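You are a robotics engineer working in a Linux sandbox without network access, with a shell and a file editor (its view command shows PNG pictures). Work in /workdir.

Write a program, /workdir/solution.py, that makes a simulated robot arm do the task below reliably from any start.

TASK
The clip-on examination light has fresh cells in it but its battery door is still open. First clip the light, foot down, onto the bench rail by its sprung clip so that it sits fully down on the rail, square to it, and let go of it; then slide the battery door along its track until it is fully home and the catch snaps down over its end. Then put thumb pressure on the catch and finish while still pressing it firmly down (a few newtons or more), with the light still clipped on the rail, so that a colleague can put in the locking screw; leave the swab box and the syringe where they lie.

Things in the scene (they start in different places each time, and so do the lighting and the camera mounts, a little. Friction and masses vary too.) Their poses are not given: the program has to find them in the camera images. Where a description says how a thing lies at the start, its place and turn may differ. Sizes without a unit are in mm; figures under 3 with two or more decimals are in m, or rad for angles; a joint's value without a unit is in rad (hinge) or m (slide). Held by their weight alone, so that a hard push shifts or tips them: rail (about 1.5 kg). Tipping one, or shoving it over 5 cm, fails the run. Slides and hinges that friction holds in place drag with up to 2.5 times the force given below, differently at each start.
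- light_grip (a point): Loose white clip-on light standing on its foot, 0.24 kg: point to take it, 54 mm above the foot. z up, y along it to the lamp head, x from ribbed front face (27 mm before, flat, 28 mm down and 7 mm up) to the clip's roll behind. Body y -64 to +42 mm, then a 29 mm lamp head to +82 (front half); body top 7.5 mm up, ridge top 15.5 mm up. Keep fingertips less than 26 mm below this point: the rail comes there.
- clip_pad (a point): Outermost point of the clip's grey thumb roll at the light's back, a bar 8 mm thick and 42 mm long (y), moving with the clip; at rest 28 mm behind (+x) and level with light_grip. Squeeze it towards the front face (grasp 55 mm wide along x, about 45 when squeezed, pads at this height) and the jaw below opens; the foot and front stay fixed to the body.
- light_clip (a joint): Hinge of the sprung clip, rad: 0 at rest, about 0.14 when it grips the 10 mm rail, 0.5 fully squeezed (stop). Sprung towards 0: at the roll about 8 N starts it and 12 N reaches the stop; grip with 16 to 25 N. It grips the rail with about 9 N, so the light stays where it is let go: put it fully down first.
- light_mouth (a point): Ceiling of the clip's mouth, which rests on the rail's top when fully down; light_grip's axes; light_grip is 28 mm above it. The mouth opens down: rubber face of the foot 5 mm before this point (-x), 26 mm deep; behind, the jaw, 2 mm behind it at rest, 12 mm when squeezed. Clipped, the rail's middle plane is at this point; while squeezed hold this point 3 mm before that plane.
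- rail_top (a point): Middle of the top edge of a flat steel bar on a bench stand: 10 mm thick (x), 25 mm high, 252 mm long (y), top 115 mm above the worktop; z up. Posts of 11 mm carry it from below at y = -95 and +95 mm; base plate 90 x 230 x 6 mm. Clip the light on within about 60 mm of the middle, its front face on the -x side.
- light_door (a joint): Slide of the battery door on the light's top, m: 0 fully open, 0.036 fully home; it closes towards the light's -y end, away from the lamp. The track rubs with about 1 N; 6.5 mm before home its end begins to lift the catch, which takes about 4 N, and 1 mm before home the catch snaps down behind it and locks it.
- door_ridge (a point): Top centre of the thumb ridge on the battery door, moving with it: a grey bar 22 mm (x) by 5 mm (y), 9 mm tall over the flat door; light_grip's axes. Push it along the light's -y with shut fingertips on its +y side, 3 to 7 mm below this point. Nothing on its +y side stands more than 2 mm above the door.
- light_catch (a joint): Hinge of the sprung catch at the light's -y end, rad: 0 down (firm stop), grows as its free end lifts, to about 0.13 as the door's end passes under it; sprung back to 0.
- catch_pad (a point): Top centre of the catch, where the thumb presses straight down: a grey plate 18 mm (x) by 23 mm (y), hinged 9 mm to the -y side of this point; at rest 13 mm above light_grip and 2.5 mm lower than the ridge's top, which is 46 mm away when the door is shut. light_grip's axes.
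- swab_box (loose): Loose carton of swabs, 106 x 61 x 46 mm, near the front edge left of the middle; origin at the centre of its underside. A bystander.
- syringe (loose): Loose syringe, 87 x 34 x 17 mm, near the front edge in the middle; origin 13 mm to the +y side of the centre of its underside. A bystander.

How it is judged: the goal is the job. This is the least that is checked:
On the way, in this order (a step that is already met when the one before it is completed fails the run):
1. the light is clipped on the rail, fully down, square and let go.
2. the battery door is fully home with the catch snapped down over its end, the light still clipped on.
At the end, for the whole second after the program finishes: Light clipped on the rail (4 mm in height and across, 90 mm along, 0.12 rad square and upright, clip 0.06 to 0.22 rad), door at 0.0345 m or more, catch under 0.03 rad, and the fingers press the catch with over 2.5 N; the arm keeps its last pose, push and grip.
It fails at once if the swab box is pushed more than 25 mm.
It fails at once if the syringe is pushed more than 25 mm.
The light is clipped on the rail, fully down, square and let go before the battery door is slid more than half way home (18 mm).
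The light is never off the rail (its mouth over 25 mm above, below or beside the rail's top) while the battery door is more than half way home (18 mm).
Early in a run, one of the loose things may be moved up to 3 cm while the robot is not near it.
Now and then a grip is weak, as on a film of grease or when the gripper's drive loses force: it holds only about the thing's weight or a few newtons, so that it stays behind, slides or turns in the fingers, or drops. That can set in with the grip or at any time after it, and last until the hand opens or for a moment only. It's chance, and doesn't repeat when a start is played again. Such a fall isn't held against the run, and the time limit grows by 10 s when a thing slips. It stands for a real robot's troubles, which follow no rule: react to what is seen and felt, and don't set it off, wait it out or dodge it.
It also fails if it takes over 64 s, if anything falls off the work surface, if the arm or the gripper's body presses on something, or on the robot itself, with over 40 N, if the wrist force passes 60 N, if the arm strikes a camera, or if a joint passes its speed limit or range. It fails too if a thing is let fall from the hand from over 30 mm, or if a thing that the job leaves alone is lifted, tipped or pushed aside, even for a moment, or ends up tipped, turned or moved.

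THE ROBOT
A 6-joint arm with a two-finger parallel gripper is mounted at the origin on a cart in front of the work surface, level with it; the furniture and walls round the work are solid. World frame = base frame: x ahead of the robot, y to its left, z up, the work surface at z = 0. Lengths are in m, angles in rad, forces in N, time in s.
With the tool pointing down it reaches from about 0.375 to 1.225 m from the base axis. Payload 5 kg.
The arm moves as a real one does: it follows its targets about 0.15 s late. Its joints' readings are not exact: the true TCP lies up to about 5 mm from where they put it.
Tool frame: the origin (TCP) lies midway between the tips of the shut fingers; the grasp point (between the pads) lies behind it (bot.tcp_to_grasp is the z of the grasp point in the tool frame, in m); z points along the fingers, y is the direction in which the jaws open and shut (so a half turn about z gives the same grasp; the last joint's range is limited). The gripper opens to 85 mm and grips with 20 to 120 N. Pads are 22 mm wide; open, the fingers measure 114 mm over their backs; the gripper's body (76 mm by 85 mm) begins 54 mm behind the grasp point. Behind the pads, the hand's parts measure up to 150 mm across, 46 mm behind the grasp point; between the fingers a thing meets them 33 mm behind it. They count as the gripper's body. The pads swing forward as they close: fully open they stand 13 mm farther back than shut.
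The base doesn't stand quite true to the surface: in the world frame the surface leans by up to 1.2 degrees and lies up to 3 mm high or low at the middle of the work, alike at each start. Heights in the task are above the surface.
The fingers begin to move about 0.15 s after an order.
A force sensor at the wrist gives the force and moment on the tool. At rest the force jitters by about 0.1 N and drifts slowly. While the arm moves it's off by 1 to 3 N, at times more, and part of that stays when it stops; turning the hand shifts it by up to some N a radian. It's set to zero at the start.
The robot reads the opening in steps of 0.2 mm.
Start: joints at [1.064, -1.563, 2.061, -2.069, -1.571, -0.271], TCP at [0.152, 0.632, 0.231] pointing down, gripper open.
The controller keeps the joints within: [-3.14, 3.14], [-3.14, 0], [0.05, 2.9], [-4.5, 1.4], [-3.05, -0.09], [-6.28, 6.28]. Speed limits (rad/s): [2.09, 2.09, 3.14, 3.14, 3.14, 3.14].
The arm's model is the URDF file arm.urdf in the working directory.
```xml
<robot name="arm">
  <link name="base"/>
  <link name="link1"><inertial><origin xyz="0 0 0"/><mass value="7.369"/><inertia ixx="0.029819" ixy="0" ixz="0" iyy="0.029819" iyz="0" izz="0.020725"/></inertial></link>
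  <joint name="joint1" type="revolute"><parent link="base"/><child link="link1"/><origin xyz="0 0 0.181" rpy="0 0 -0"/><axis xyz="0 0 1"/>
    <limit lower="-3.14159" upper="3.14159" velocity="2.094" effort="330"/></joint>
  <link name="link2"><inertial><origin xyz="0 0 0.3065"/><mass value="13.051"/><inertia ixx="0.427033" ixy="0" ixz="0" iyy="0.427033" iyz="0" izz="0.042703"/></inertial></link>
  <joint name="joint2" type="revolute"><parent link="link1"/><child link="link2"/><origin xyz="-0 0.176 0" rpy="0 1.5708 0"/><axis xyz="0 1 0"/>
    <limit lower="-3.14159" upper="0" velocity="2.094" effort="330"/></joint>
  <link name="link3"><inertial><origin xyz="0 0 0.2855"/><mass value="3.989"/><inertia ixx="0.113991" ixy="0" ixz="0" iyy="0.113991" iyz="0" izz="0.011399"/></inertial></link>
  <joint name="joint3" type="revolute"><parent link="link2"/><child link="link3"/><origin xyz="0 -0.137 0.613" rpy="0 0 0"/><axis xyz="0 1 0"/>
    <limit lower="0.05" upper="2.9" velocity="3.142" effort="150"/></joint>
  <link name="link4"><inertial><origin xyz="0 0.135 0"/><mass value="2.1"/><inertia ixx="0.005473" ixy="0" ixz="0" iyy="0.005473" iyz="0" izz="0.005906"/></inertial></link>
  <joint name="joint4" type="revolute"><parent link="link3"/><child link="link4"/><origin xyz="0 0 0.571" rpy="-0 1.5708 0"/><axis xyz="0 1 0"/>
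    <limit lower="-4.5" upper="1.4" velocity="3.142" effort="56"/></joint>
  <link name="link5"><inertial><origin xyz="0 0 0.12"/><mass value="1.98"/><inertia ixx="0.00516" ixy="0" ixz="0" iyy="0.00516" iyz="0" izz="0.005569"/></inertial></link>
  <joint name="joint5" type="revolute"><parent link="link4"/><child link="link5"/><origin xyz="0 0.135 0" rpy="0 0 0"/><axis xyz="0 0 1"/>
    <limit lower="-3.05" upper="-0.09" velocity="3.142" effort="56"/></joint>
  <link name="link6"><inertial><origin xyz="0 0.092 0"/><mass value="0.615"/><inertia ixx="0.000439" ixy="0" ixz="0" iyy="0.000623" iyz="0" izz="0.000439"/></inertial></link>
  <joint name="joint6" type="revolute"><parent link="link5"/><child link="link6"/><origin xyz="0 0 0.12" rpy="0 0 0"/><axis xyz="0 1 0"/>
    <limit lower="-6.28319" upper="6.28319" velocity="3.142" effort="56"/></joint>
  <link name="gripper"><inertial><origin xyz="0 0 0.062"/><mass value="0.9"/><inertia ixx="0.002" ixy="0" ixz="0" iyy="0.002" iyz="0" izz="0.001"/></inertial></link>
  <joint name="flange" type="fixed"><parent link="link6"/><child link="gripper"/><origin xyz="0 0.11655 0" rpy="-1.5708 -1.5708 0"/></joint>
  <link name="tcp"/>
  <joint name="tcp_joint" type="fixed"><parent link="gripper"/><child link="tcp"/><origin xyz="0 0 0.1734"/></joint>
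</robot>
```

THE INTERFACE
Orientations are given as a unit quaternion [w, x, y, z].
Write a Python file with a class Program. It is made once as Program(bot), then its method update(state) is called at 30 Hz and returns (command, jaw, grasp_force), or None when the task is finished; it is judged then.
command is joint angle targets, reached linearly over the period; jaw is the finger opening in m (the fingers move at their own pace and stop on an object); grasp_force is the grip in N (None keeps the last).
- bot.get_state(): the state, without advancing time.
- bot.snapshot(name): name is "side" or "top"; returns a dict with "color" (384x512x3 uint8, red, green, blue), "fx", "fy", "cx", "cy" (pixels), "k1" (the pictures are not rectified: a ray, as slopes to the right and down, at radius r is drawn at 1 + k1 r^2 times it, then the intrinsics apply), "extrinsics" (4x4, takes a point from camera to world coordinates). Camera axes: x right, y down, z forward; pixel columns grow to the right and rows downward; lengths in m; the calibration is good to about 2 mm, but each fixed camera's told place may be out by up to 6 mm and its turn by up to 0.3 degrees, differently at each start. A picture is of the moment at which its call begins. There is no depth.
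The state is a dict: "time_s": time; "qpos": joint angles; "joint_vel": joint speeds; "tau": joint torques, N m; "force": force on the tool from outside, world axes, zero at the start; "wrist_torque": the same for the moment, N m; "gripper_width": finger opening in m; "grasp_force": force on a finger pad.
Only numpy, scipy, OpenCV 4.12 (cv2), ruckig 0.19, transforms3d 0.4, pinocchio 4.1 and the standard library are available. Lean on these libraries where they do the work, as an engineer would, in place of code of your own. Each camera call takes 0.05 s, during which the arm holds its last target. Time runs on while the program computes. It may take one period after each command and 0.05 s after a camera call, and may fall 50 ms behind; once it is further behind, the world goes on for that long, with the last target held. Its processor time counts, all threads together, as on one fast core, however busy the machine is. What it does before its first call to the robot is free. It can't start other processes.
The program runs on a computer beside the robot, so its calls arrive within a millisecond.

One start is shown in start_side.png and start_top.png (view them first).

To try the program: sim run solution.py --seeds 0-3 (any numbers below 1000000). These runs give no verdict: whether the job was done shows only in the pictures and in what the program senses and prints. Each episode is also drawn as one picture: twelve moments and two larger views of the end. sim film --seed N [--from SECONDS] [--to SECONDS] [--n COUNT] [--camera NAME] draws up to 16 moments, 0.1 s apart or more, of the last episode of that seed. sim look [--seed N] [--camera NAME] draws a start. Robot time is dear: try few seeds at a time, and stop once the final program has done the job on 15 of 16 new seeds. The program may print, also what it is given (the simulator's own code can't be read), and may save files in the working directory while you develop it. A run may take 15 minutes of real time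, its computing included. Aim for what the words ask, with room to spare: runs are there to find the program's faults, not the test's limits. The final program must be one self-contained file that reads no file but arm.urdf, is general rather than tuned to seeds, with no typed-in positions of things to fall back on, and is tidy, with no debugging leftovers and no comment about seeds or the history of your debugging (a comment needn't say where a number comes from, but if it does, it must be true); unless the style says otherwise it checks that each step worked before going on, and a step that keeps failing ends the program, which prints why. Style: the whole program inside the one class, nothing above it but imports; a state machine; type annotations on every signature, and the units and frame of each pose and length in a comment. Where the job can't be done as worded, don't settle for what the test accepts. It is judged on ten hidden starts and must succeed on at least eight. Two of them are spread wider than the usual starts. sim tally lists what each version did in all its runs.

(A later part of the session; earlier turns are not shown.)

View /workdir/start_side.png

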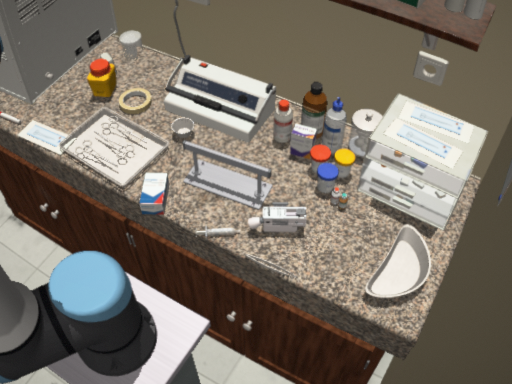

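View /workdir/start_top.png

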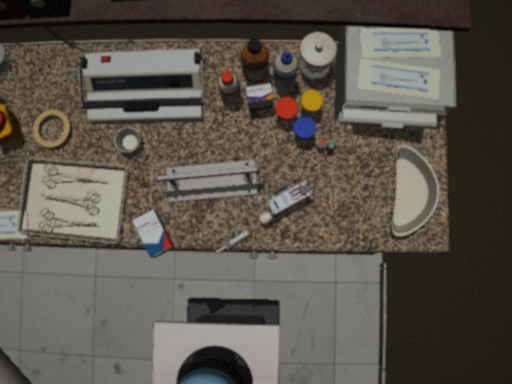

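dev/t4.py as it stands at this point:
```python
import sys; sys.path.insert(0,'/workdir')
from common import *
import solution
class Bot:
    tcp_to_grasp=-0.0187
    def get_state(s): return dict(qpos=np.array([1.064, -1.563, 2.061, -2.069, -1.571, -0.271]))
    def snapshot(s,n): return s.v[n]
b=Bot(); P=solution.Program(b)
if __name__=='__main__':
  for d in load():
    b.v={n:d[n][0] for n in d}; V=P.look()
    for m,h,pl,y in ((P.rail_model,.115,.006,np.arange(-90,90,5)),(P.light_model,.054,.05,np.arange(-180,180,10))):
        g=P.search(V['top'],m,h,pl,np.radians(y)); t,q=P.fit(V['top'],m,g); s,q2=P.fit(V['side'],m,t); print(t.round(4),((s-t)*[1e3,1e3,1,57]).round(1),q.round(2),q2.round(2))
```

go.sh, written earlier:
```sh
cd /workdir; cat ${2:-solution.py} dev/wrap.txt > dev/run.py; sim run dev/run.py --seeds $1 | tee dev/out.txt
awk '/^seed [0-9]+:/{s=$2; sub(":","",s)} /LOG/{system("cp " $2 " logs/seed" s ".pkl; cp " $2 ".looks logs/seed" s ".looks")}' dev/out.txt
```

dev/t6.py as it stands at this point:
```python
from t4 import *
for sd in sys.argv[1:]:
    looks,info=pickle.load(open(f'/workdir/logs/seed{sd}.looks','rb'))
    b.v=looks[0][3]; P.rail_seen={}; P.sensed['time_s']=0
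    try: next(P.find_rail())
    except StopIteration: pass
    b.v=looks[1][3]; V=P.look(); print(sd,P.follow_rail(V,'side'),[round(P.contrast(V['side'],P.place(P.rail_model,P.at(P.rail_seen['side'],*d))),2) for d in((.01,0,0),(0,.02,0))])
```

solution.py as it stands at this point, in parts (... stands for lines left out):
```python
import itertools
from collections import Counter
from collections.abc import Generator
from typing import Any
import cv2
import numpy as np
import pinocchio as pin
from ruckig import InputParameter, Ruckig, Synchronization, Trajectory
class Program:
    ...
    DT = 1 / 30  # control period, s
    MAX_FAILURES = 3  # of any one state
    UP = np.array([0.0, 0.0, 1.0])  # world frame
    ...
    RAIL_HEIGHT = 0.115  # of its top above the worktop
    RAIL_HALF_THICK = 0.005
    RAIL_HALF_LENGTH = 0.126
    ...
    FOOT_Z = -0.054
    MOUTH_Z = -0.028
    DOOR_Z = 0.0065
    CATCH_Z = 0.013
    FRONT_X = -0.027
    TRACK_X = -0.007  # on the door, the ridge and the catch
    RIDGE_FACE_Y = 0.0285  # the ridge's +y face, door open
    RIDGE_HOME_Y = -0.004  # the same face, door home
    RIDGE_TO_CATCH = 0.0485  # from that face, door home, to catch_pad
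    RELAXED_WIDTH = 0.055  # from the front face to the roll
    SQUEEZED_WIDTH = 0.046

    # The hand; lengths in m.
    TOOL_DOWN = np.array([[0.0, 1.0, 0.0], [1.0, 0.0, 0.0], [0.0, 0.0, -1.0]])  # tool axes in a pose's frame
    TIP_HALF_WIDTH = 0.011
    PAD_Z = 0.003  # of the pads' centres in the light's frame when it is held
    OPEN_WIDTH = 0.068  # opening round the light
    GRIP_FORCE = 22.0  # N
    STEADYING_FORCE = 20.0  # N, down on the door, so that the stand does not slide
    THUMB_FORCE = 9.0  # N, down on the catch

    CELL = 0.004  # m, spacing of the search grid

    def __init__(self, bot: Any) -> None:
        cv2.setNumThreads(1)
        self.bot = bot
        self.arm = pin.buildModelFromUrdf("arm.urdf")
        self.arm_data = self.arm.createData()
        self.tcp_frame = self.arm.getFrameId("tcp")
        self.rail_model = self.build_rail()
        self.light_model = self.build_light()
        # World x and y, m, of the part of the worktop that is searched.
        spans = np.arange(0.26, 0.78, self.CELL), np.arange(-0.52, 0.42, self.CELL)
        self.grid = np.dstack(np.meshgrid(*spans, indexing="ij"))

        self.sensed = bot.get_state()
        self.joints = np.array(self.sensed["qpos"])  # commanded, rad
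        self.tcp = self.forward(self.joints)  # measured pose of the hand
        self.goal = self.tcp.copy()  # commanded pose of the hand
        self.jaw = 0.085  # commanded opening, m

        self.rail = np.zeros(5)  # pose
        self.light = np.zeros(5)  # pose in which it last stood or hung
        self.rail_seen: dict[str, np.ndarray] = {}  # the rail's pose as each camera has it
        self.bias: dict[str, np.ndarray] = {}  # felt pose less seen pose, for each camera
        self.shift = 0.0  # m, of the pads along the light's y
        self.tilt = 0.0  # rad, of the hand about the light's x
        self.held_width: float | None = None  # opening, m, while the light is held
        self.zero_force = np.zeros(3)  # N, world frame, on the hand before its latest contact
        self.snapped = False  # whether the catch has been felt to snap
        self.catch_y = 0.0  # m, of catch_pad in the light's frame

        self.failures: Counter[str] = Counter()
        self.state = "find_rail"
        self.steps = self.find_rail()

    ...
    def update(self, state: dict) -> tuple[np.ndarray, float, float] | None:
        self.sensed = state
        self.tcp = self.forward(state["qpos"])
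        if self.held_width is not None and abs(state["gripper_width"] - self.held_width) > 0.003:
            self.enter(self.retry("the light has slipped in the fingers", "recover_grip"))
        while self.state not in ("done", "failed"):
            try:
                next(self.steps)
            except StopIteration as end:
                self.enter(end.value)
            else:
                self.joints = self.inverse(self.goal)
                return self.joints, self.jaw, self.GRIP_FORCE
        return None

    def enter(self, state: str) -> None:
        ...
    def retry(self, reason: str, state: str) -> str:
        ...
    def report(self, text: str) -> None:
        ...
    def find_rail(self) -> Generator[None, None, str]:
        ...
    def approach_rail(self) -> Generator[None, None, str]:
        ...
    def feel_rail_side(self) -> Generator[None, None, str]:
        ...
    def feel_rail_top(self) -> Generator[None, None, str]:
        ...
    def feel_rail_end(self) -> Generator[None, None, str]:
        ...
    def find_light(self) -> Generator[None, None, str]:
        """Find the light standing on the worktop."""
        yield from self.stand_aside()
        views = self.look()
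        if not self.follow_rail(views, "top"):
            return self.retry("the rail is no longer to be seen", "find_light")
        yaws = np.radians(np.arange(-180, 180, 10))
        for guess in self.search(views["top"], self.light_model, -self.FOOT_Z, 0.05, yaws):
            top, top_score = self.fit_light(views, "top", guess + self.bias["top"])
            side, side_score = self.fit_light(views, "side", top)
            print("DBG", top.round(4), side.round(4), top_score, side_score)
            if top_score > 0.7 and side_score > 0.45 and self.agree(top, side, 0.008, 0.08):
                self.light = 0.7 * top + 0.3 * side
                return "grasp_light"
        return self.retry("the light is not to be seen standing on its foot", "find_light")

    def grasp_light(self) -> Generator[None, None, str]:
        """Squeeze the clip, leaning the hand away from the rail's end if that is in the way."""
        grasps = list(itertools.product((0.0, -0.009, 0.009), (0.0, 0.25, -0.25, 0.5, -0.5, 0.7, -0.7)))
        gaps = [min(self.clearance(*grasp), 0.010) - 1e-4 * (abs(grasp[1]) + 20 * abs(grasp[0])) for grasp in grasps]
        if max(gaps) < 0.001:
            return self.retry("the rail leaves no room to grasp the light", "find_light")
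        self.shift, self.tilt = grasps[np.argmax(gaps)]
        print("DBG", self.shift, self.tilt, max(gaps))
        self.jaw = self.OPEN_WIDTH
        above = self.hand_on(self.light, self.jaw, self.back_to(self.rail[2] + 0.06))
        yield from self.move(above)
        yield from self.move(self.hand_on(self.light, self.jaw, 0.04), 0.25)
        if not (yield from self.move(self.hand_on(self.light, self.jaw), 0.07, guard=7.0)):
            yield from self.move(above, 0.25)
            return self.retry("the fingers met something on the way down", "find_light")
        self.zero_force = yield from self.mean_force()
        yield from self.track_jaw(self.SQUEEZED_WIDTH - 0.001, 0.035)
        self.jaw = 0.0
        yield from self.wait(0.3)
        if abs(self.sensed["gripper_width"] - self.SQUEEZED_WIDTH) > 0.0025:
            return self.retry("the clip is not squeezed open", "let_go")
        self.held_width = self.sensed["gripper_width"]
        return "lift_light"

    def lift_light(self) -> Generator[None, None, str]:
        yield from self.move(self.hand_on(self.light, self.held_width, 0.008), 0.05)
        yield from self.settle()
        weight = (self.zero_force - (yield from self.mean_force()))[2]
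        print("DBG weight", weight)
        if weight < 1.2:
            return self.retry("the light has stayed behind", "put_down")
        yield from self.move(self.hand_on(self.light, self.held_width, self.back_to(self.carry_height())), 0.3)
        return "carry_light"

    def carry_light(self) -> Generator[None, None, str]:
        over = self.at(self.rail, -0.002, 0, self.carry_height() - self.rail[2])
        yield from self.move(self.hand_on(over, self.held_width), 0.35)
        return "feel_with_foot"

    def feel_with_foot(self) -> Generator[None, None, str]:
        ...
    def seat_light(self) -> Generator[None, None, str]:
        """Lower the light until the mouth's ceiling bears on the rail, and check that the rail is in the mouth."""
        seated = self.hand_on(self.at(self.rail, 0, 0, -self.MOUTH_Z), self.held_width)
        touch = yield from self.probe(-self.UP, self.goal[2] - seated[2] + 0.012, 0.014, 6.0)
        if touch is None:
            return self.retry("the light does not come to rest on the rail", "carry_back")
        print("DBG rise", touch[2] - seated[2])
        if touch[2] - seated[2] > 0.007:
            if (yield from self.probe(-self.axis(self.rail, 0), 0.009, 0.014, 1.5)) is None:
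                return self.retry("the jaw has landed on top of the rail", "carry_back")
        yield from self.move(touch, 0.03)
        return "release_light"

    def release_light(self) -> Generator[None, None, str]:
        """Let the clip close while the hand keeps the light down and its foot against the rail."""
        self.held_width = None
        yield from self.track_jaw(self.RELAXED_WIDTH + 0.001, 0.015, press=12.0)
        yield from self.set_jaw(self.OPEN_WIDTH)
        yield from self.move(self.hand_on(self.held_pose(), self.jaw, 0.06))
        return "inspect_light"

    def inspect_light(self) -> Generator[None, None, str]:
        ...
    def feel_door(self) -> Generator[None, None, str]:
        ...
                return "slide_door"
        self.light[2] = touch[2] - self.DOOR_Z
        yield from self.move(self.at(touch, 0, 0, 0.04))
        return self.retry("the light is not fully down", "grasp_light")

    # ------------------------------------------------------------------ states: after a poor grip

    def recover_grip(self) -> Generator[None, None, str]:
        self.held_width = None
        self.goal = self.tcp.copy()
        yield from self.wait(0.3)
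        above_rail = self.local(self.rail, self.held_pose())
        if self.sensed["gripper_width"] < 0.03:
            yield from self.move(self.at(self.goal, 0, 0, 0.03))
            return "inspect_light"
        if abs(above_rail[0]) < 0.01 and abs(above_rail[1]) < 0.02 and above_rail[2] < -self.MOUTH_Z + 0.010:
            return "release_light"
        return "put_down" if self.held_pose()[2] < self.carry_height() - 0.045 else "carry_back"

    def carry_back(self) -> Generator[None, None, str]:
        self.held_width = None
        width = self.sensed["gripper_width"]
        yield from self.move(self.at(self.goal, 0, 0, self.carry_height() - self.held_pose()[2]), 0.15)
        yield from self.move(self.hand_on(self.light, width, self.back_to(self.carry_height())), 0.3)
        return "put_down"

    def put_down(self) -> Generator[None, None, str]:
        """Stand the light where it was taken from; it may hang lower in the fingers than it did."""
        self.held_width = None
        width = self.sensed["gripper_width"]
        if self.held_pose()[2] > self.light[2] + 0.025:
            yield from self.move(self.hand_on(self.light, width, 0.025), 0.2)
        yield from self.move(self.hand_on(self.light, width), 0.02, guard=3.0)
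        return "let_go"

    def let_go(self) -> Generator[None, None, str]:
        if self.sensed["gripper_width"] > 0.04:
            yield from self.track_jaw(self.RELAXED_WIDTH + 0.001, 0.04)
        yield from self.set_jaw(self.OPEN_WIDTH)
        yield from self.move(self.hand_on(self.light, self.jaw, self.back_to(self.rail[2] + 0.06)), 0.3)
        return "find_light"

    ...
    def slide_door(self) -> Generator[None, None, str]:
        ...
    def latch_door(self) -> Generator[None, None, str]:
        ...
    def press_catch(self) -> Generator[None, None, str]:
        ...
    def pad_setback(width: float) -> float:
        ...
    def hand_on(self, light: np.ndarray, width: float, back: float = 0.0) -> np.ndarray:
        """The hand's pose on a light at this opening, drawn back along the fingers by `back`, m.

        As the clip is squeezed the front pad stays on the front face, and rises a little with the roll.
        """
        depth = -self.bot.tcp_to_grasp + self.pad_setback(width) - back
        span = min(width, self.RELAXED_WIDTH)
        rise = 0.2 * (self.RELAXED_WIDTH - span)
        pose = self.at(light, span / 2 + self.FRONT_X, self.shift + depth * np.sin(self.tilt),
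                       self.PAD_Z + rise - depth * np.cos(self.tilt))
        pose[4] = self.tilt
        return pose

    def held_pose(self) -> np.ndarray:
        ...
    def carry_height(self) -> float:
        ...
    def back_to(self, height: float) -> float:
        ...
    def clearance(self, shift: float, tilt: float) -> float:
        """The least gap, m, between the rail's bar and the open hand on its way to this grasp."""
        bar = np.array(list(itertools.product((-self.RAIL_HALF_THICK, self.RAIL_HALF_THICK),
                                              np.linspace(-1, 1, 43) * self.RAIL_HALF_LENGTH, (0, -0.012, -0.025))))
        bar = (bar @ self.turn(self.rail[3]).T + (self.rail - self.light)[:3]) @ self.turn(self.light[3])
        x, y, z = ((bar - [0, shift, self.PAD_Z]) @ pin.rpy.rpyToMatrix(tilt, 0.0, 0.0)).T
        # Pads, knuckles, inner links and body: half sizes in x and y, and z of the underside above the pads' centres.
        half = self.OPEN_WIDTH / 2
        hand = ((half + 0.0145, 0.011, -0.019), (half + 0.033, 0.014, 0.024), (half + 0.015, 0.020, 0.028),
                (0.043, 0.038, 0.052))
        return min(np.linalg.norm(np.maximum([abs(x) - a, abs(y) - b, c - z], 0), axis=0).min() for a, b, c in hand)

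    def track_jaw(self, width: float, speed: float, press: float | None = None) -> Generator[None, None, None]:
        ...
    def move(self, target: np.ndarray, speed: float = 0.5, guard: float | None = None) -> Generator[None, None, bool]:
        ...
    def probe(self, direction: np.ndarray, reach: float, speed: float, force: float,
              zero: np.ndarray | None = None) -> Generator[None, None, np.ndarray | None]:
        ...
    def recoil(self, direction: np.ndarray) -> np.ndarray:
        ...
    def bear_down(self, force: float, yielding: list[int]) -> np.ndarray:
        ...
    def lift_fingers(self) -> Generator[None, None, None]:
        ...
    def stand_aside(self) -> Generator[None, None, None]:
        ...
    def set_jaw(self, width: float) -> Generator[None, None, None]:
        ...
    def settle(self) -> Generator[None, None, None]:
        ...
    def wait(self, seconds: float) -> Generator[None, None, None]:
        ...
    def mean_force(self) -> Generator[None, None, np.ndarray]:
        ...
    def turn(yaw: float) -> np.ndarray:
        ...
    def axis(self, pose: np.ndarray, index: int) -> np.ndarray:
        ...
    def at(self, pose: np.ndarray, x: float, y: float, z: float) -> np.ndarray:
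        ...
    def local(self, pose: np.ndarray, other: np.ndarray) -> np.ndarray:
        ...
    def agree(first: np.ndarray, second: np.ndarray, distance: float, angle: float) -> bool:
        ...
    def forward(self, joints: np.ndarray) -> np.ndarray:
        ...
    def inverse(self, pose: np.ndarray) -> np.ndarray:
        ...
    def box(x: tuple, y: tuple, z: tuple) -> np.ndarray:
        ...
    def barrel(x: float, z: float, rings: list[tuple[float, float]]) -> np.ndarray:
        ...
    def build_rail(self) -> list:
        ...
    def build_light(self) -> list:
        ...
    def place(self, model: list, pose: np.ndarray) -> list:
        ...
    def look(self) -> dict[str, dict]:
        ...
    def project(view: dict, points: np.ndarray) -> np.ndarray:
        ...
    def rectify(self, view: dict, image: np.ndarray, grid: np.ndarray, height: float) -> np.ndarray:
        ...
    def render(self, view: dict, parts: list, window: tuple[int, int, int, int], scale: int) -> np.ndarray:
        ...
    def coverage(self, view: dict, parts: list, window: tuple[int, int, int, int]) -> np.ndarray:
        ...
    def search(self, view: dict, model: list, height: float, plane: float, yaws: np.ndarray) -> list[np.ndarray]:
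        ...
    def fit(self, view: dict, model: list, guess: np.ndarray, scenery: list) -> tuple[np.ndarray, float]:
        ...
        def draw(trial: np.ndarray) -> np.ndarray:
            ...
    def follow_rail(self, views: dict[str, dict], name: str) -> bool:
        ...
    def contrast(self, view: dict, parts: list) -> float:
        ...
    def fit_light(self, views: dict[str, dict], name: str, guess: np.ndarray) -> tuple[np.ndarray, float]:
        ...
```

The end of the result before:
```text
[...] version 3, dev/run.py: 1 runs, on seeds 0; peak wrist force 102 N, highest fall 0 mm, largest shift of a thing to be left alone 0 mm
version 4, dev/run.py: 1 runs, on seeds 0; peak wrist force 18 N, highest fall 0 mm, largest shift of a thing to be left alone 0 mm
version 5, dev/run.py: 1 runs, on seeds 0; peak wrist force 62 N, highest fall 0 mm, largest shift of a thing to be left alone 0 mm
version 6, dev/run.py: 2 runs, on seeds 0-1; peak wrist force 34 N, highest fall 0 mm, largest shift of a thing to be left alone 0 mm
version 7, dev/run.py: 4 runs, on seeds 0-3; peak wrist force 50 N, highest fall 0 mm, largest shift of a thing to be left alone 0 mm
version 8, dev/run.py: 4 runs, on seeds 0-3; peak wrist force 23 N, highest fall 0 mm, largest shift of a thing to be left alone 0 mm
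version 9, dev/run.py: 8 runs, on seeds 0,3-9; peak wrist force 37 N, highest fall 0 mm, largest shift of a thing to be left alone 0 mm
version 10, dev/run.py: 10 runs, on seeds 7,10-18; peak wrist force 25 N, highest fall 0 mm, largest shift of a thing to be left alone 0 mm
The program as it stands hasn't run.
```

```bash
cd /workdir; python3 - <<'E'
s=open('solution.py').read()
def rep(a,b):
    global s
    assert s.count(a)==1,(s.count(a),a); s=s.replace(a,b)
a=s.index('        for guess in self.search(views["top"], self.light_model'); b=s.index("    def grasp_light")
s=s[:a]+'''        guesses = self.search(views["top"], self.light_model, -self.FOOT_Z, 0.05, yaws)
        fits = [self.fit_light(views, "top", guess + self.bias["top"]) for guess in guesses]
        top, score = fits[np.argmax([score for _, score in fits])]
        side, _ = self.fit_light(views, "side", top)
        print("DBG", top.round(4), side.round(4), [round(q, 2) for _, q in fits])
        if score < 0.7 or not self.agree(top, side, 0.008, 0.08):
            return self.retry("the light is not to be seen standing on its foot", "find_light")
        self.light = 0.7 * top + 0.3 * side
        return "grasp_light"

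'''+s[b:]
open('solution.py','w').write(s)
E
cat > dev/fault.txt <<'E'

_Q = Program
class Program(_Q):
    fired=None; n=0; prev=None
    def update(s,st):
        r=super().update(st)
        s.n=s.n+1 if s.state==s.prev else 0; s.prev=s.state
        if r is None: return r
        if MODE[0]=='high':
            if s.state=='grasp_light' and s.fired is None: s.fired=0; s.light[2]+=MODE[1]; s.steps=s.grasp_light()
            if s.state=='carry_light' and s.fired==0: s.fired=1; s.light[2]-=MODE[1]
            return r
        if s.fired is None and s.state==MODE[0] and s.n>=MODE[1]: s.fired=st['time_s']; print('FAULT',s.fired,s.tcp)
        if s.fired is not None and st['time_s']<s.fired+MODE[3] and r[1]<MODE[2]: return r[0],MODE[2],r[2]
        return r
E
cat > dev/fault.sh <<'E'
cd /workdir; (cat solution.py; echo; echo "MODE=$2"; cat dev/fault.txt) > dev/f.py; echo "== $2"; bash dev/go.sh $1 dev/f.py | grep -vE "LOG|printed|follow|feel_rail|approach"
E
bash dev/fault.sh 20 "('lift_light',3,0.056,1.0)"; bash dev/fault.sh 21 "('seat_light',22,0.056,1.0)"; bash dev/fault.sh 22 "('high',0.011)"; bash dev/fault.sh 23 "('carry_light',3,0.056,0.2)"
```

```text
== ('lift_light',3,0.056,1.0)
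seed 20: ran (53.77 s, 1.6 s of it while the program computed)
  peaks (forces smoothed over 0.04 s; joint_speed as a share of its limit): {'wrist_N': 23.22, 'joint_speed': 0.62}
     11.7 s  find_light
    DBG [ 0.4805 -0.2942  0.0558  0.4818  0.    ] [ 0.4838 -0.2907  0.0558  0.4965  0.    ] [0.82, 0.62, 0.45, 0.32]
     12.7 s  grasp_light
    DBG 0.0 0.0 0.01
     18.2 s  lift_light
    FAULT 18.3333 [ 4.77413618e-01 -2.95074637e-01  3.96730450e-02  4.86225579e-01
      3.53409235e-04]
     18.5 s  lift_light: the light has slipped in the fingers
     18.5 s  recover_grip
     18.8 s  put_down
     19.4 s  let_go
     20.4 s  find_light
    DBG [ 0.4783 -0.2956  0.0558  0.498   0.    ] [ 0.4821 -0.2921  0.0558  0.5125  0.    ] [0.83, 0.61, 0.45, 0.32]
     22.4 s  grasp_light
    DBG 0.0 0.0 0.01
     28.0 s  lift_light
    DBG weight 2.4287620405942794
     29.3 s  carry_light
     30.7 s  feel_with_foot
    DBG foot [5.30382312e-03 7.12944694e-18 4.30000000e-02]
     33.3 s  seat_light
    DBG rise -0.0032264860664709683
     35.1 s  release_light
     36.5 s  inspect_light
    DBG inspect [0.0006 0.0034 0.    ] 0.018568826022092255 0.7262749671936035
     37.8 s  feel_door
    DBG door 0.001264984853815515
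     41.3 s  slide_door
     44.6 s  latch_door
    DBG catch_y -0.05504420700379003 5.299145303035607
     48.4 s  press_catch
     52.5 s  pressing with 8.4 N, -0.5 mm from the height of a shut catch
     52.5 s  done
seed 20 drawn, picture: /workdir/pics/film_43_20.png
1 run
== ('seat_light',22,0.056,1.0)
seed 21: ran (42.88 s, 1.05 s of it while the program computed)
  peaks (forces smoothed over 0.04 s; joint_speed as a share of its limit): {'wrist_N': 34.69, 'joint_speed': 0.61}
     12.3 s  find_light
    DBG [ 0.4595 -0.1384  0.0564 -0.1315  0.    ] [ 0.4618 -0.1367  0.0564 -0.1186  0.    ] [0.88, 0.76, 0.39, 0.59]
     13.3 s  grasp_light
    DBG 0.0 0.0 0.01
     18.5 s  lift_light
    DBG weight 2.0821588009532657
     19.8 s  carry_light
     20.7 s  feel_with_foot
    DBG foot [ 2.93386141e-03 -2.54846613e-16  4.30000000e-02]
     23.2 s  seat_light
    FAULT 23.9 [ 5.87618698e-01  4.30407418e-02  1.37672177e-01 -2.44349306e-01
     -8.06275650e-06]
     24.1 s  seat_light: the light has slipped in the fingers
     24.1 s  recover_grip
     24.4 s  release_light
     25.3 s  inspect_light
    DBG inspect [-0.0009 -0.001   0.    ] 0.010324735622853048 0.8353699445724487
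     26.6 s  feel_door
    DBG door 0.006253780749943233
    DBG door -0.0002997253328434202
     31.0 s  slide_door
     34.3 s  latch_door
    DBG catch_y -0.052263931232621075 5.668139769589907
     37.7 s  press_catch
     41.6 s  pressing with 8.5 N, +1.1 mm from the height of a shut catch
     41.6 s  done
seed 21 drawn, picture: /workdir/pics/film_44_21.png
1 run
== ('high',0.011)
seed 22: ran (43.0 s, 0.73 s of it while the program computed)
  peaks (forces smoothed over 0.04 s; joint_speed as a share of its limit): {'wrist_N': 22.73, 'joint_speed': 0.61}
     11.9 s  find_light
    DBG [ 0.5145 -0.1707  0.0568  0.4072  0.    ] [ 0.5151 -0.1704  0.0568  0.4069  0.    ] [0.9, 0.79, 0.39, 0.6]
     12.9 s  grasp_light
    DBG 0.0 0.0 0.01
    DBG 0.0 0.0 0.01
     18.1 s  lift_light
    DBG weight 1.8652965448764127
     19.4 s  carry_light
     20.3 s  feel_with_foot
    DBG foot [4.06637106e-03 6.00695199e-17 4.30000000e-02]
     22.9 s  seat_light
    DBG rise 0.010035614408035243
     24.4 s  release_light
     26.0 s  inspect_light
    DBG inspect [ 0.0001 -0.0003  0.    ] 0.01058471297845244 0.8131843209266663
     27.3 s  feel_door
    DBG door 0.0006801566974582729
     30.9 s  slide_door
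     34.2 s  latch_door
    DBG catch_y -0.05377425389967137 5.102226106299307
     37.7 s  press_catch
     41.7 s  pressing with 8.3 N, +0.2 mm from the height of a shut catch
     41.7 s  done
seed 22 drawn, picture: /workdir/pics/film_45_22.png
1 run
== ('carry_light',3,0.056,0.2)
seed 23: ran (30.29 s, 2.83 s of it while the program computed)
  peaks (forces smoothed over 0.04 s; joint_speed as a share of its limit): {'wrist_N': 17.96, 'joint_speed': 0.61}
     11.9 s  find_light
    DBG [ 0.5001 -0.1505  0.0551  0.1162  0.    ] [ 0.5027 -0.1496  0.0551  0.1352  0.    ] [0.85, 0.71, 0.41, 0.62]
     12.9 s  grasp_light
    DBG 0.0 0.0 0.01
     18.1 s  lift_light
    DBG weight 2.700109378743262
     19.4 s  carry_light
    FAULT 19.4667 [ 0.49699903 -0.15081623  0.17981345  0.1218932  -0.00056058]
     19.7 s  carry_light: the light has slipped in the fingers
     19.7 s  recover_grip
     20.0 s  carry_back
     20.5 s  put_down
     23.1 s  let_go
     24.4 s  find_light
    DBG [ 0.6483 -0.2163  0.0551 -2.0918  0.    ] [ 0.6507 -0.2165  0.0551 -2.0607  0.    ] [0.4, 0.3, 0.62, 0.32]
     26.2 s  find_light: the light is not to be seen standing on its foot
     26.2 s  find_light
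    DBG [ 0.6482 -0.2163  0.0551 -2.0926  0.    ] [ 0.6508 -0.2164  0.0551 -2.0537  0.    ] [0.4, 0.3, 0.62, 0.32]
     27.2 s  find_light: the light is not to be seen standing on its foot
     27.2 s  find_light
    DBG [ 0.6482 -0.2163  0.0551 -2.0931  0.    ] [ 0.6506 -0.2165  0.0551 -2.0603  0.    ] [0.4, 0.31, 0.62, 0.49]
     28.2 s  giving up in find_light: the light is not to be seen standing on its foot
     28.2 s  failed
seed 23 drawn, picture: /workdir/pics/film_46_23.png
1 run
```

```bash
cd /workdir; python3 dev/plot.py logs/seed23.pkl 17 25 pics/p0.png; sim film --seed 23 --from 19.5 --to 21 --n 16 --camera side
```

View /workdir/pics/film_46_23.png

View /workdir/pics/p0.png

```text
picture: /workdir/pics/part_8_23.png
```

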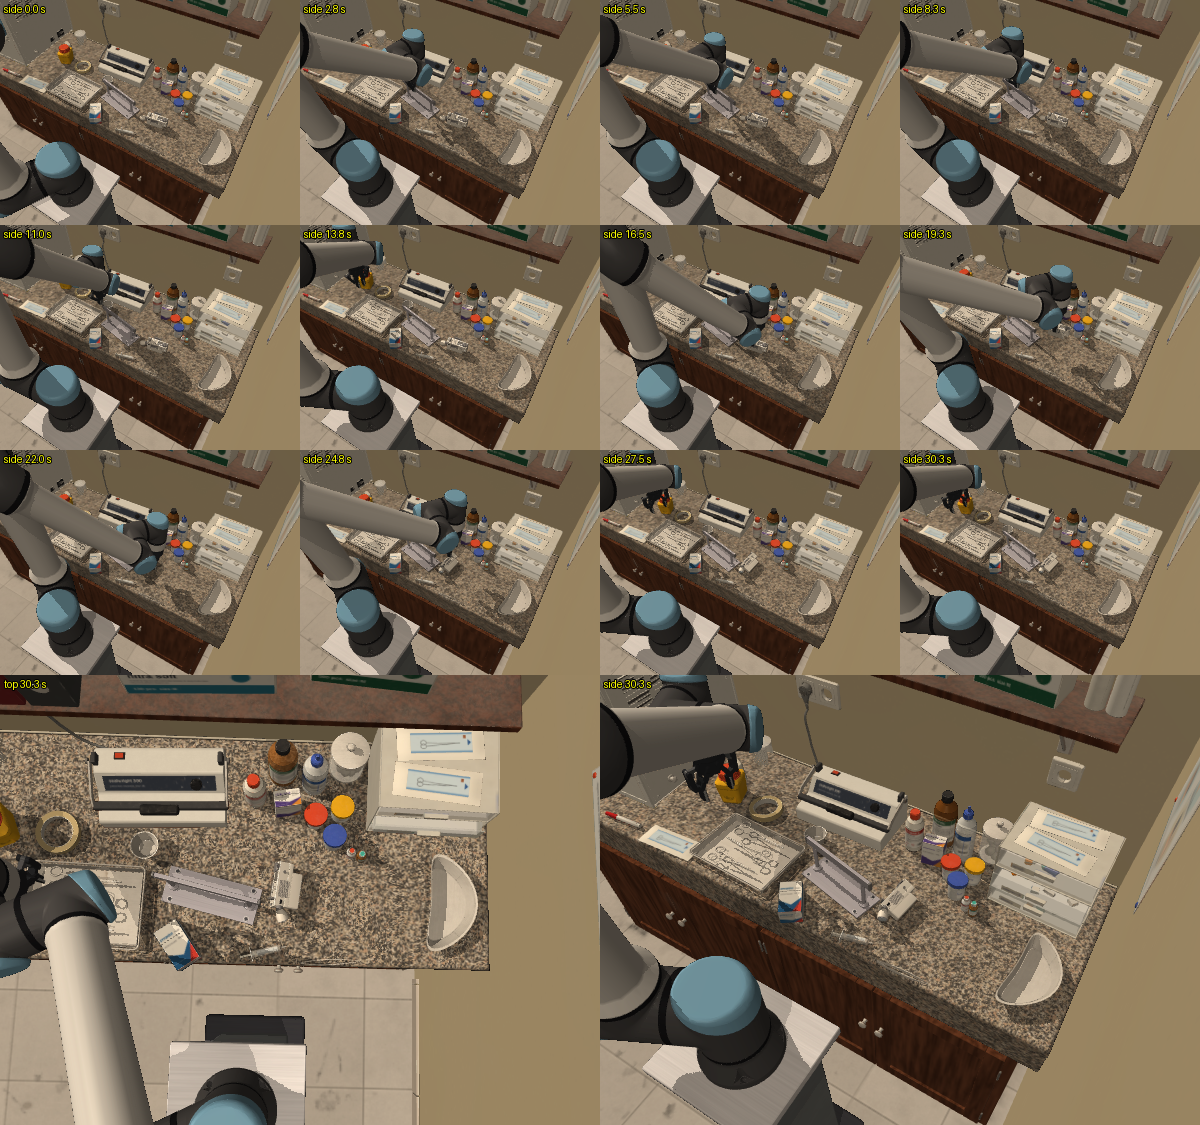

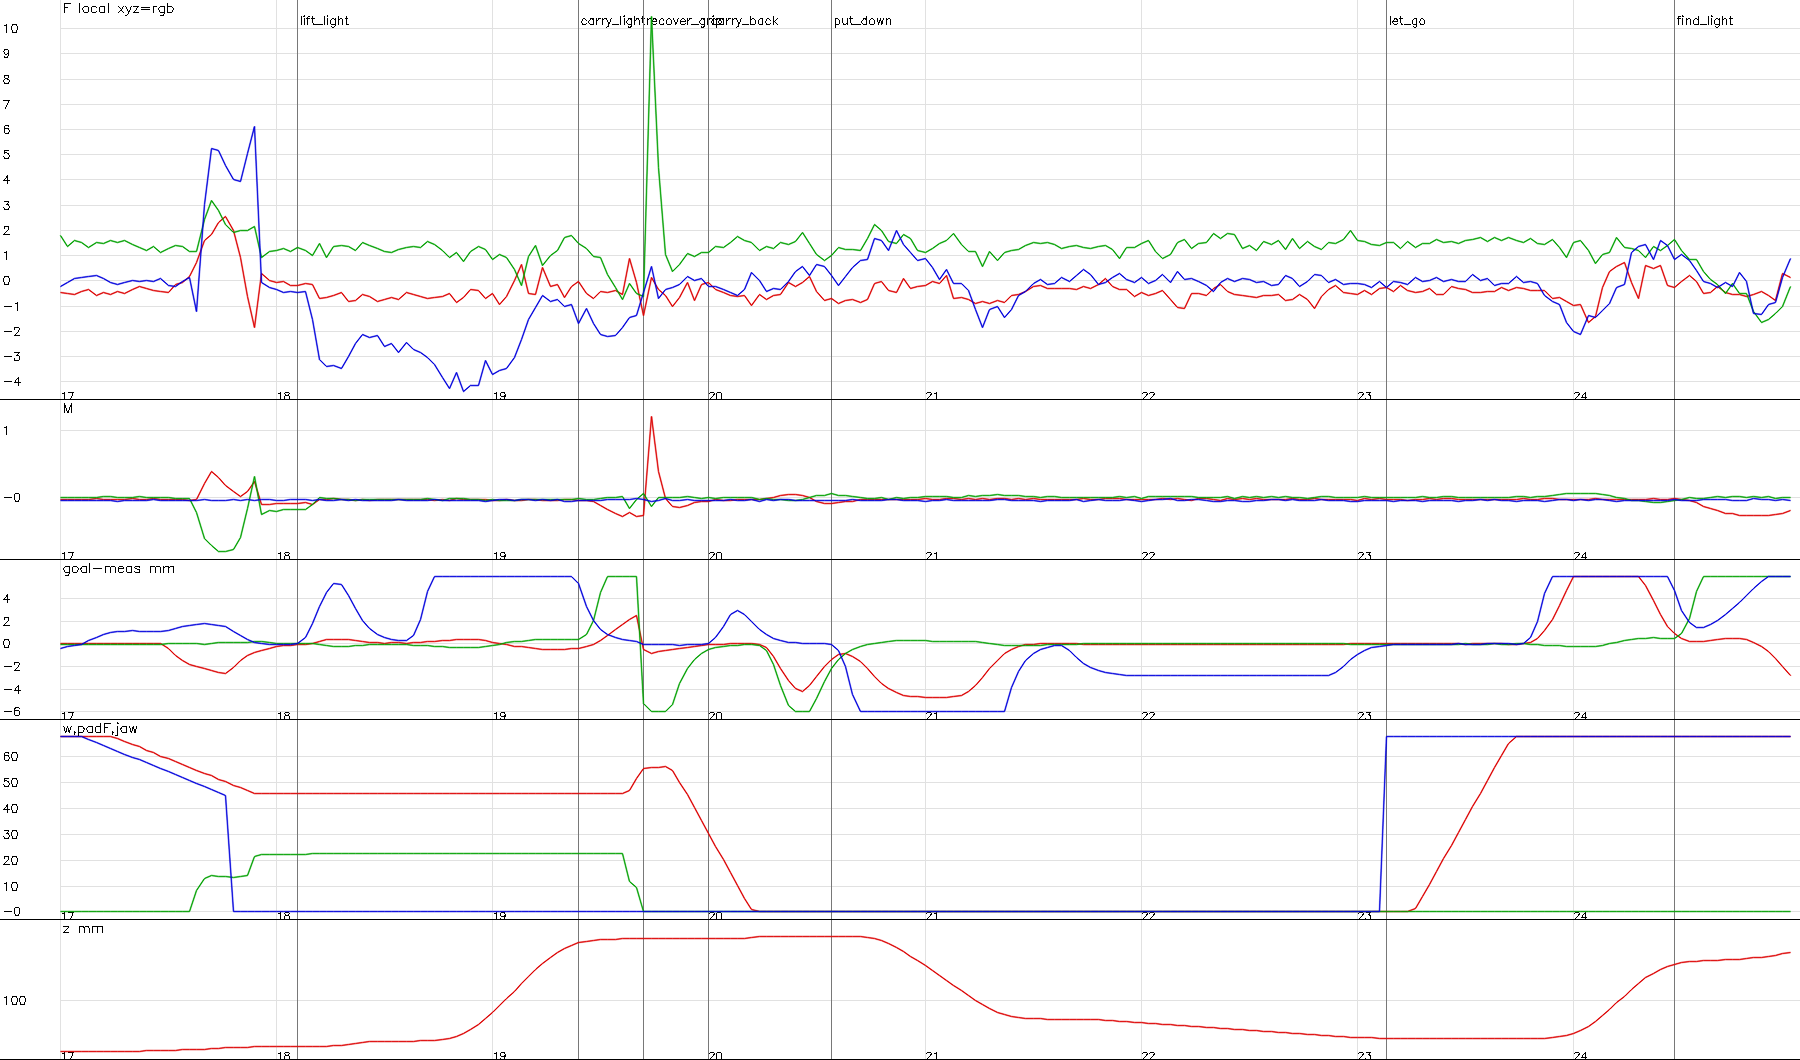

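```bash
cd /workdir; python3 - <<'E'
s=open('solution.py').read()
def rep(a,b):
    global s
    assert s.count(a)==1,(s.count(a),a); s=s.replace(a,b)
rep('''        self.held_width: float | None = None  # opening, m, while the light is held
''','''        self.pad_z = 0.003  # m, of the pads' centres in the light's frame
        self.open_width = 0.068  # m, opening round the light
        self.held_width = self.SQUEEZED_WIDTH  # m, opening on the squeezed clip
        self.watched: tuple[float, float] | None = None  # m, openings outside which the light has slipped
        self.lifted = False  # whether the light has left the line along which it was taken
''')
rep('''    PAD_Z = 0.003  # of the pads' centres in the light's frame when it is held
    OPEN_WIDTH = 0.068  # opening round the light
''','''    EMPTY_WIDTH = 0.035  # below this opening the light is not in the hand
''')
s=s.replace("self.PAD_Z","self.pad_z").replace("self.OPEN_WIDTH","self.open_width")
rep('''self.held_width is not None and abs(state["gripper_width"] - self.held_width) > 0.003:''','''self.watched is not None and not self.watched[0] < state["gripper_width"] < self.watched[1]:''')
rep('''        yield from self.move(self.hand_on(self.light, self.jaw, 0.04), 0.25)
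        if not (yield from self.move(self.hand_on(self.light, self.jaw), 0.07, guard=7.0)):
            yield from self.move(above, 0.25)
''','''        yield from self.move(self.hand_on(self.light, self.jaw, 0.034), 0.25)
        if not (yield from self.move(self.hand_on(self.light, self.jaw), 0.04, guard=5.0)):
            yield from self.move(above, 0.25)
            self.pad_z, self.open_width = 0.011, 0.062  # next time higher and narrower
''')
rep('''        self.held_width = self.sensed["gripper_width"]
''','''        self.held_width = self.sensed["gripper_width"]
        self.watched = (self.held_width - 0.003, self.held_width + 0.003)
        self.lifted = False
''')
rep("if weight < 1.2:","if weight < 1.0:")
rep('''self.back_to(self.carry_height())), 0.3)
        return "carry_light"
''','''self.back_to(self.carry_height())), 0.3)
        self.lifted = True
        return "carry_light"
''')
rep('''seated[2] + 0.012, 0.014, 6.0)
        if touch is None:
            return self.retry("the light does not come to rest on the rail", "carry_back")
''','''seated[2] + 0.011, 0.014, 6.0)
        if touch is None:
            # In a weak grip the light rests on the rail while the pads slide down it.
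            if (self.sensed["force"] - self.zero_force)[2] < 1.5:
                return self.retry("the light does not come to rest on the rail", "carry_back")
            touch = self.recoil(-self.UP)
''')
rep('''        self.held_width = None
        yield from self.track_jaw(self.RELAXED''','''        self.watched = None
        yield from self.track_jaw(self.RELAXED''')
a=s.index("    def recover_grip"); b=s.index("    def let_go")
s=s[:a]+'''    def recover_grip(self) -> Generator[None, None, str]:
        """Stop, and go on according to where the light is now."""
        self.watched = None
        yield from self.wait(0.4)
        if self.sensed["gripper_width"] < self.EMPTY_WIDTH:
            yield from self.move(self.hand_on(self.held_pose(), self.sensed["gripper_width"], 0.06), 0.3)
            return "inspect_light"
        x, y, z = self.local(self.rail, self.held_pose())
        if abs(x) < 0.01 and abs(y) < 0.02 and z < -self.MOUTH_Z + 0.010:
            return "release_light"
        return "carry_back" if self.lifted else "put_down"

    def carry_back(self) -> Generator[None, None, str]:
        self.watched = (self.EMPTY_WIDTH, np.inf)
        width = self.sensed["gripper_width"]
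        yield from self.move(self.at(self.goal, 0, 0, self.carry_height() - self.held_pose()[2]), 0.15)
        yield from self.move(self.hand_on(self.light, width, self.back_to(self.carry_height())), 0.3)
        return "put_down"

    def put_down(self) -> Generator[None, None, str]:
        """Stand the light where it was taken from; it may hang lower in the fingers than it did."""
        self.watched = (self.EMPTY_WIDTH, np.inf)
        width = self.sensed["gripper_width"]
        if self.held_pose()[2] > self.light[2] + 0.025:
            yield from self.move(self.hand_on(self.light, width, 0.025), 0.2)
        yield from self.move(self.hand_on(self.light, width), 0.016, guard=6.0)
        return "let_go"

'''+s[b:]
rep('''        if self.sensed["gripper_width"] > 0.04:
''','''        self.watched = None
        if self.sensed["gripper_width"] > self.EMPTY_WIDTH:
''')
open('solution.py','w').write(s)
E
cat > dev/t8.py <<'E'
from t4 import *
for sd in range(24):
    looks,info=pickle.load(open(f'/workdir/logs/seed{sd}.looks','rb'))
    P.bias=info['bias']; P.rail_seen=info['rail_seen']; P.rail=info['rail']; seated=P.at(P.rail,0,0,.028); out=[]
    for st in('find_light','inspect_light'):
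        L=[l for l in looks if l[0]==st]
        if not L: continue
        b.v=L[0][3]; V=P.look(); o=[]
        for al in (0,-.015,.015):
            p,q=P.fit_light(V,'top',P.at(seated,0,al,0)); off=P.local(seated,p); o.append((round(q,2),int(abs(off[0])<.006 and abs(p[3]-seated[3])<.08),round(off[1]*1e3)))
        s,q=P.fit_light(V,'side',seated); out.append((o,round(q,2)))
    print(sd,out)
E
python3 dev/t8.py
```

```text
0 [([(0.79, 1, 1), (0.77, 1, -20), (0.75, 0, 2)], 0.43), ([(0.82, 1, 0), (0.73, 1, -4), (0.82, 1, 0)], 0.53)]
1 [([(0.71, 1, -7), (0.7, 1, -16), (0.72, 1, 13)], 0.25), ([(0.75, 1, -2), (0.75, 1, -2), (0.64, 1, 14)], 0.48)]
2 [([(0.73, 1, -3), (0.7, 1, -18), (0.71, 1, 3)], 0.59), ([(0.79, 1, -2), (0.78, 1, -3), (0.7, 1, 22)], 0.67)]
3 [([(0.72, 0, 0), (0.73, 0, -18), (0.72, 1, 15)], 0.58), ([(0.83, 1, -1), (0.83, 1, -1), (0.82, 1, 0)], 0.8)]
4 [([(0.79, 1, -9), (0.77, 1, -15), (0.81, 1, 13)], 0.6), ([(0.82, 1, -1), (0.83, 1, -1), (0.74, 1, 15)], 0.84)]
5 [([(0.71, 1, -2), (0.72, 1, -10), (0.73, 1, 14)], 0.59), ([(0.83, 1, -1), (0.82, 1, -1), (0.67, 1, 10)], 0.82)]
6 [([(0.79, 1, 6), (0.77, 1, -8), (0.83, 1, 14)], 0.63), ([(0.77, 1, 0), (0.7, 1, -17), (0.73, 1, 3)], 0.86)]
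7 [([(0.75, 0, -3), (0.74, 0, -20), (0.76, 0, 1)], 0.41), ([(0.84, 1, 1), (0.81, 1, -2), (0.83, 1, 1)], 0.59)]
8 [([(0.6, 0, -4), (0.62, 0, -12), (0.59, 0, 10)], 0.59), ([(0.73, 1, -1), (0.73, 1, -1), (0.7, 1, 13)], 0.81)]
9 [([(0.78, 1, -4), (0.79, 1, -14), (0.84, 1, 16)], 0.59), ([(0.76, 1, 1), (0.76, 1, 0), (0.7, 1, 15)], 0.86)]
10 [([(0.76, 1, 1), (0.77, 1, -9), (0.8, 1, 12)], 0.68), ([(0.86, 1, -1), (0.86, 1, -1), (0.68, 1, 12)], 0.82)]
11 [([(0.8, 1, -11), (0.76, 0, -16), (0.76, 1, -3)], 0.71), ([(0.8, 1, -3), (0.8, 1, -3), (0.69, 1, 2)], 0.83)]
12 [([(0.79, 0, 0), (0.75, 1, -17), (0.77, 1, 4)], 0.58), ([(0.81, 1, -1), (0.79, 1, -2), (0.73, 1, 5)], 0.78)]
13 [([(0.72, 1, -3), (0.75, 1, -15), (0.71, 1, 7)], 0.27), ([(0.78, 1, 0), (0.78, 1, 0), (0.67, 1, 6)], 0.41)]
14 [([(0.83, 1, -5), (0.83, 1, -15), (0.82, 1, 16)], 0.26), ([(0.86, 1, 0), (0.86, 1, 0), (0.79, 1, 2)], 0.5)]
15 [([(0.82, 0, 2), (0.83, 0, -17), (0.84, 0, 8)], 0.49), ([(0.76, 1, -1), (0.75, 1, -1), (0.7, 1, 7)], 0.71)]
16 [([(0.74, 1, -6), (0.73, 1, -15), (0.74, 1, 15)], 0.54), ([(0.79, 1, 1), (0.78, 1, -1), (0.68, 1, 10)], 0.8)]
17 [([(0.76, 1, -4), (0.78, 1, -20), (0.76, 1, 9)], 0.26), ([(0.78, 1, -1), (0.77, 1, -2), (0.71, 1, 11)], 0.39)]
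18 [([(0.83, 0, -1), (0.82, 0, -3), (0.82, 0, 2)], 0.48), ([(0.74, 1, -1), (0.73, 1, -2), (0.74, 1, -1)], 0.73)]
Traceback (most recent call last):
  File "/workdir/dev/t8.py", line 3, in <module>
    looks,info=pickle.load(open(f'/workdir/logs/seed{sd}.looks','rb'))
                           ~~~~^^^^^^^^^^^^^^^^^^^^^^^^^^^^^^^^^^^^^^
FileNotFoundError: [Errno 2] No such file or directory: '/workdir/logs/seed19.looks'
```

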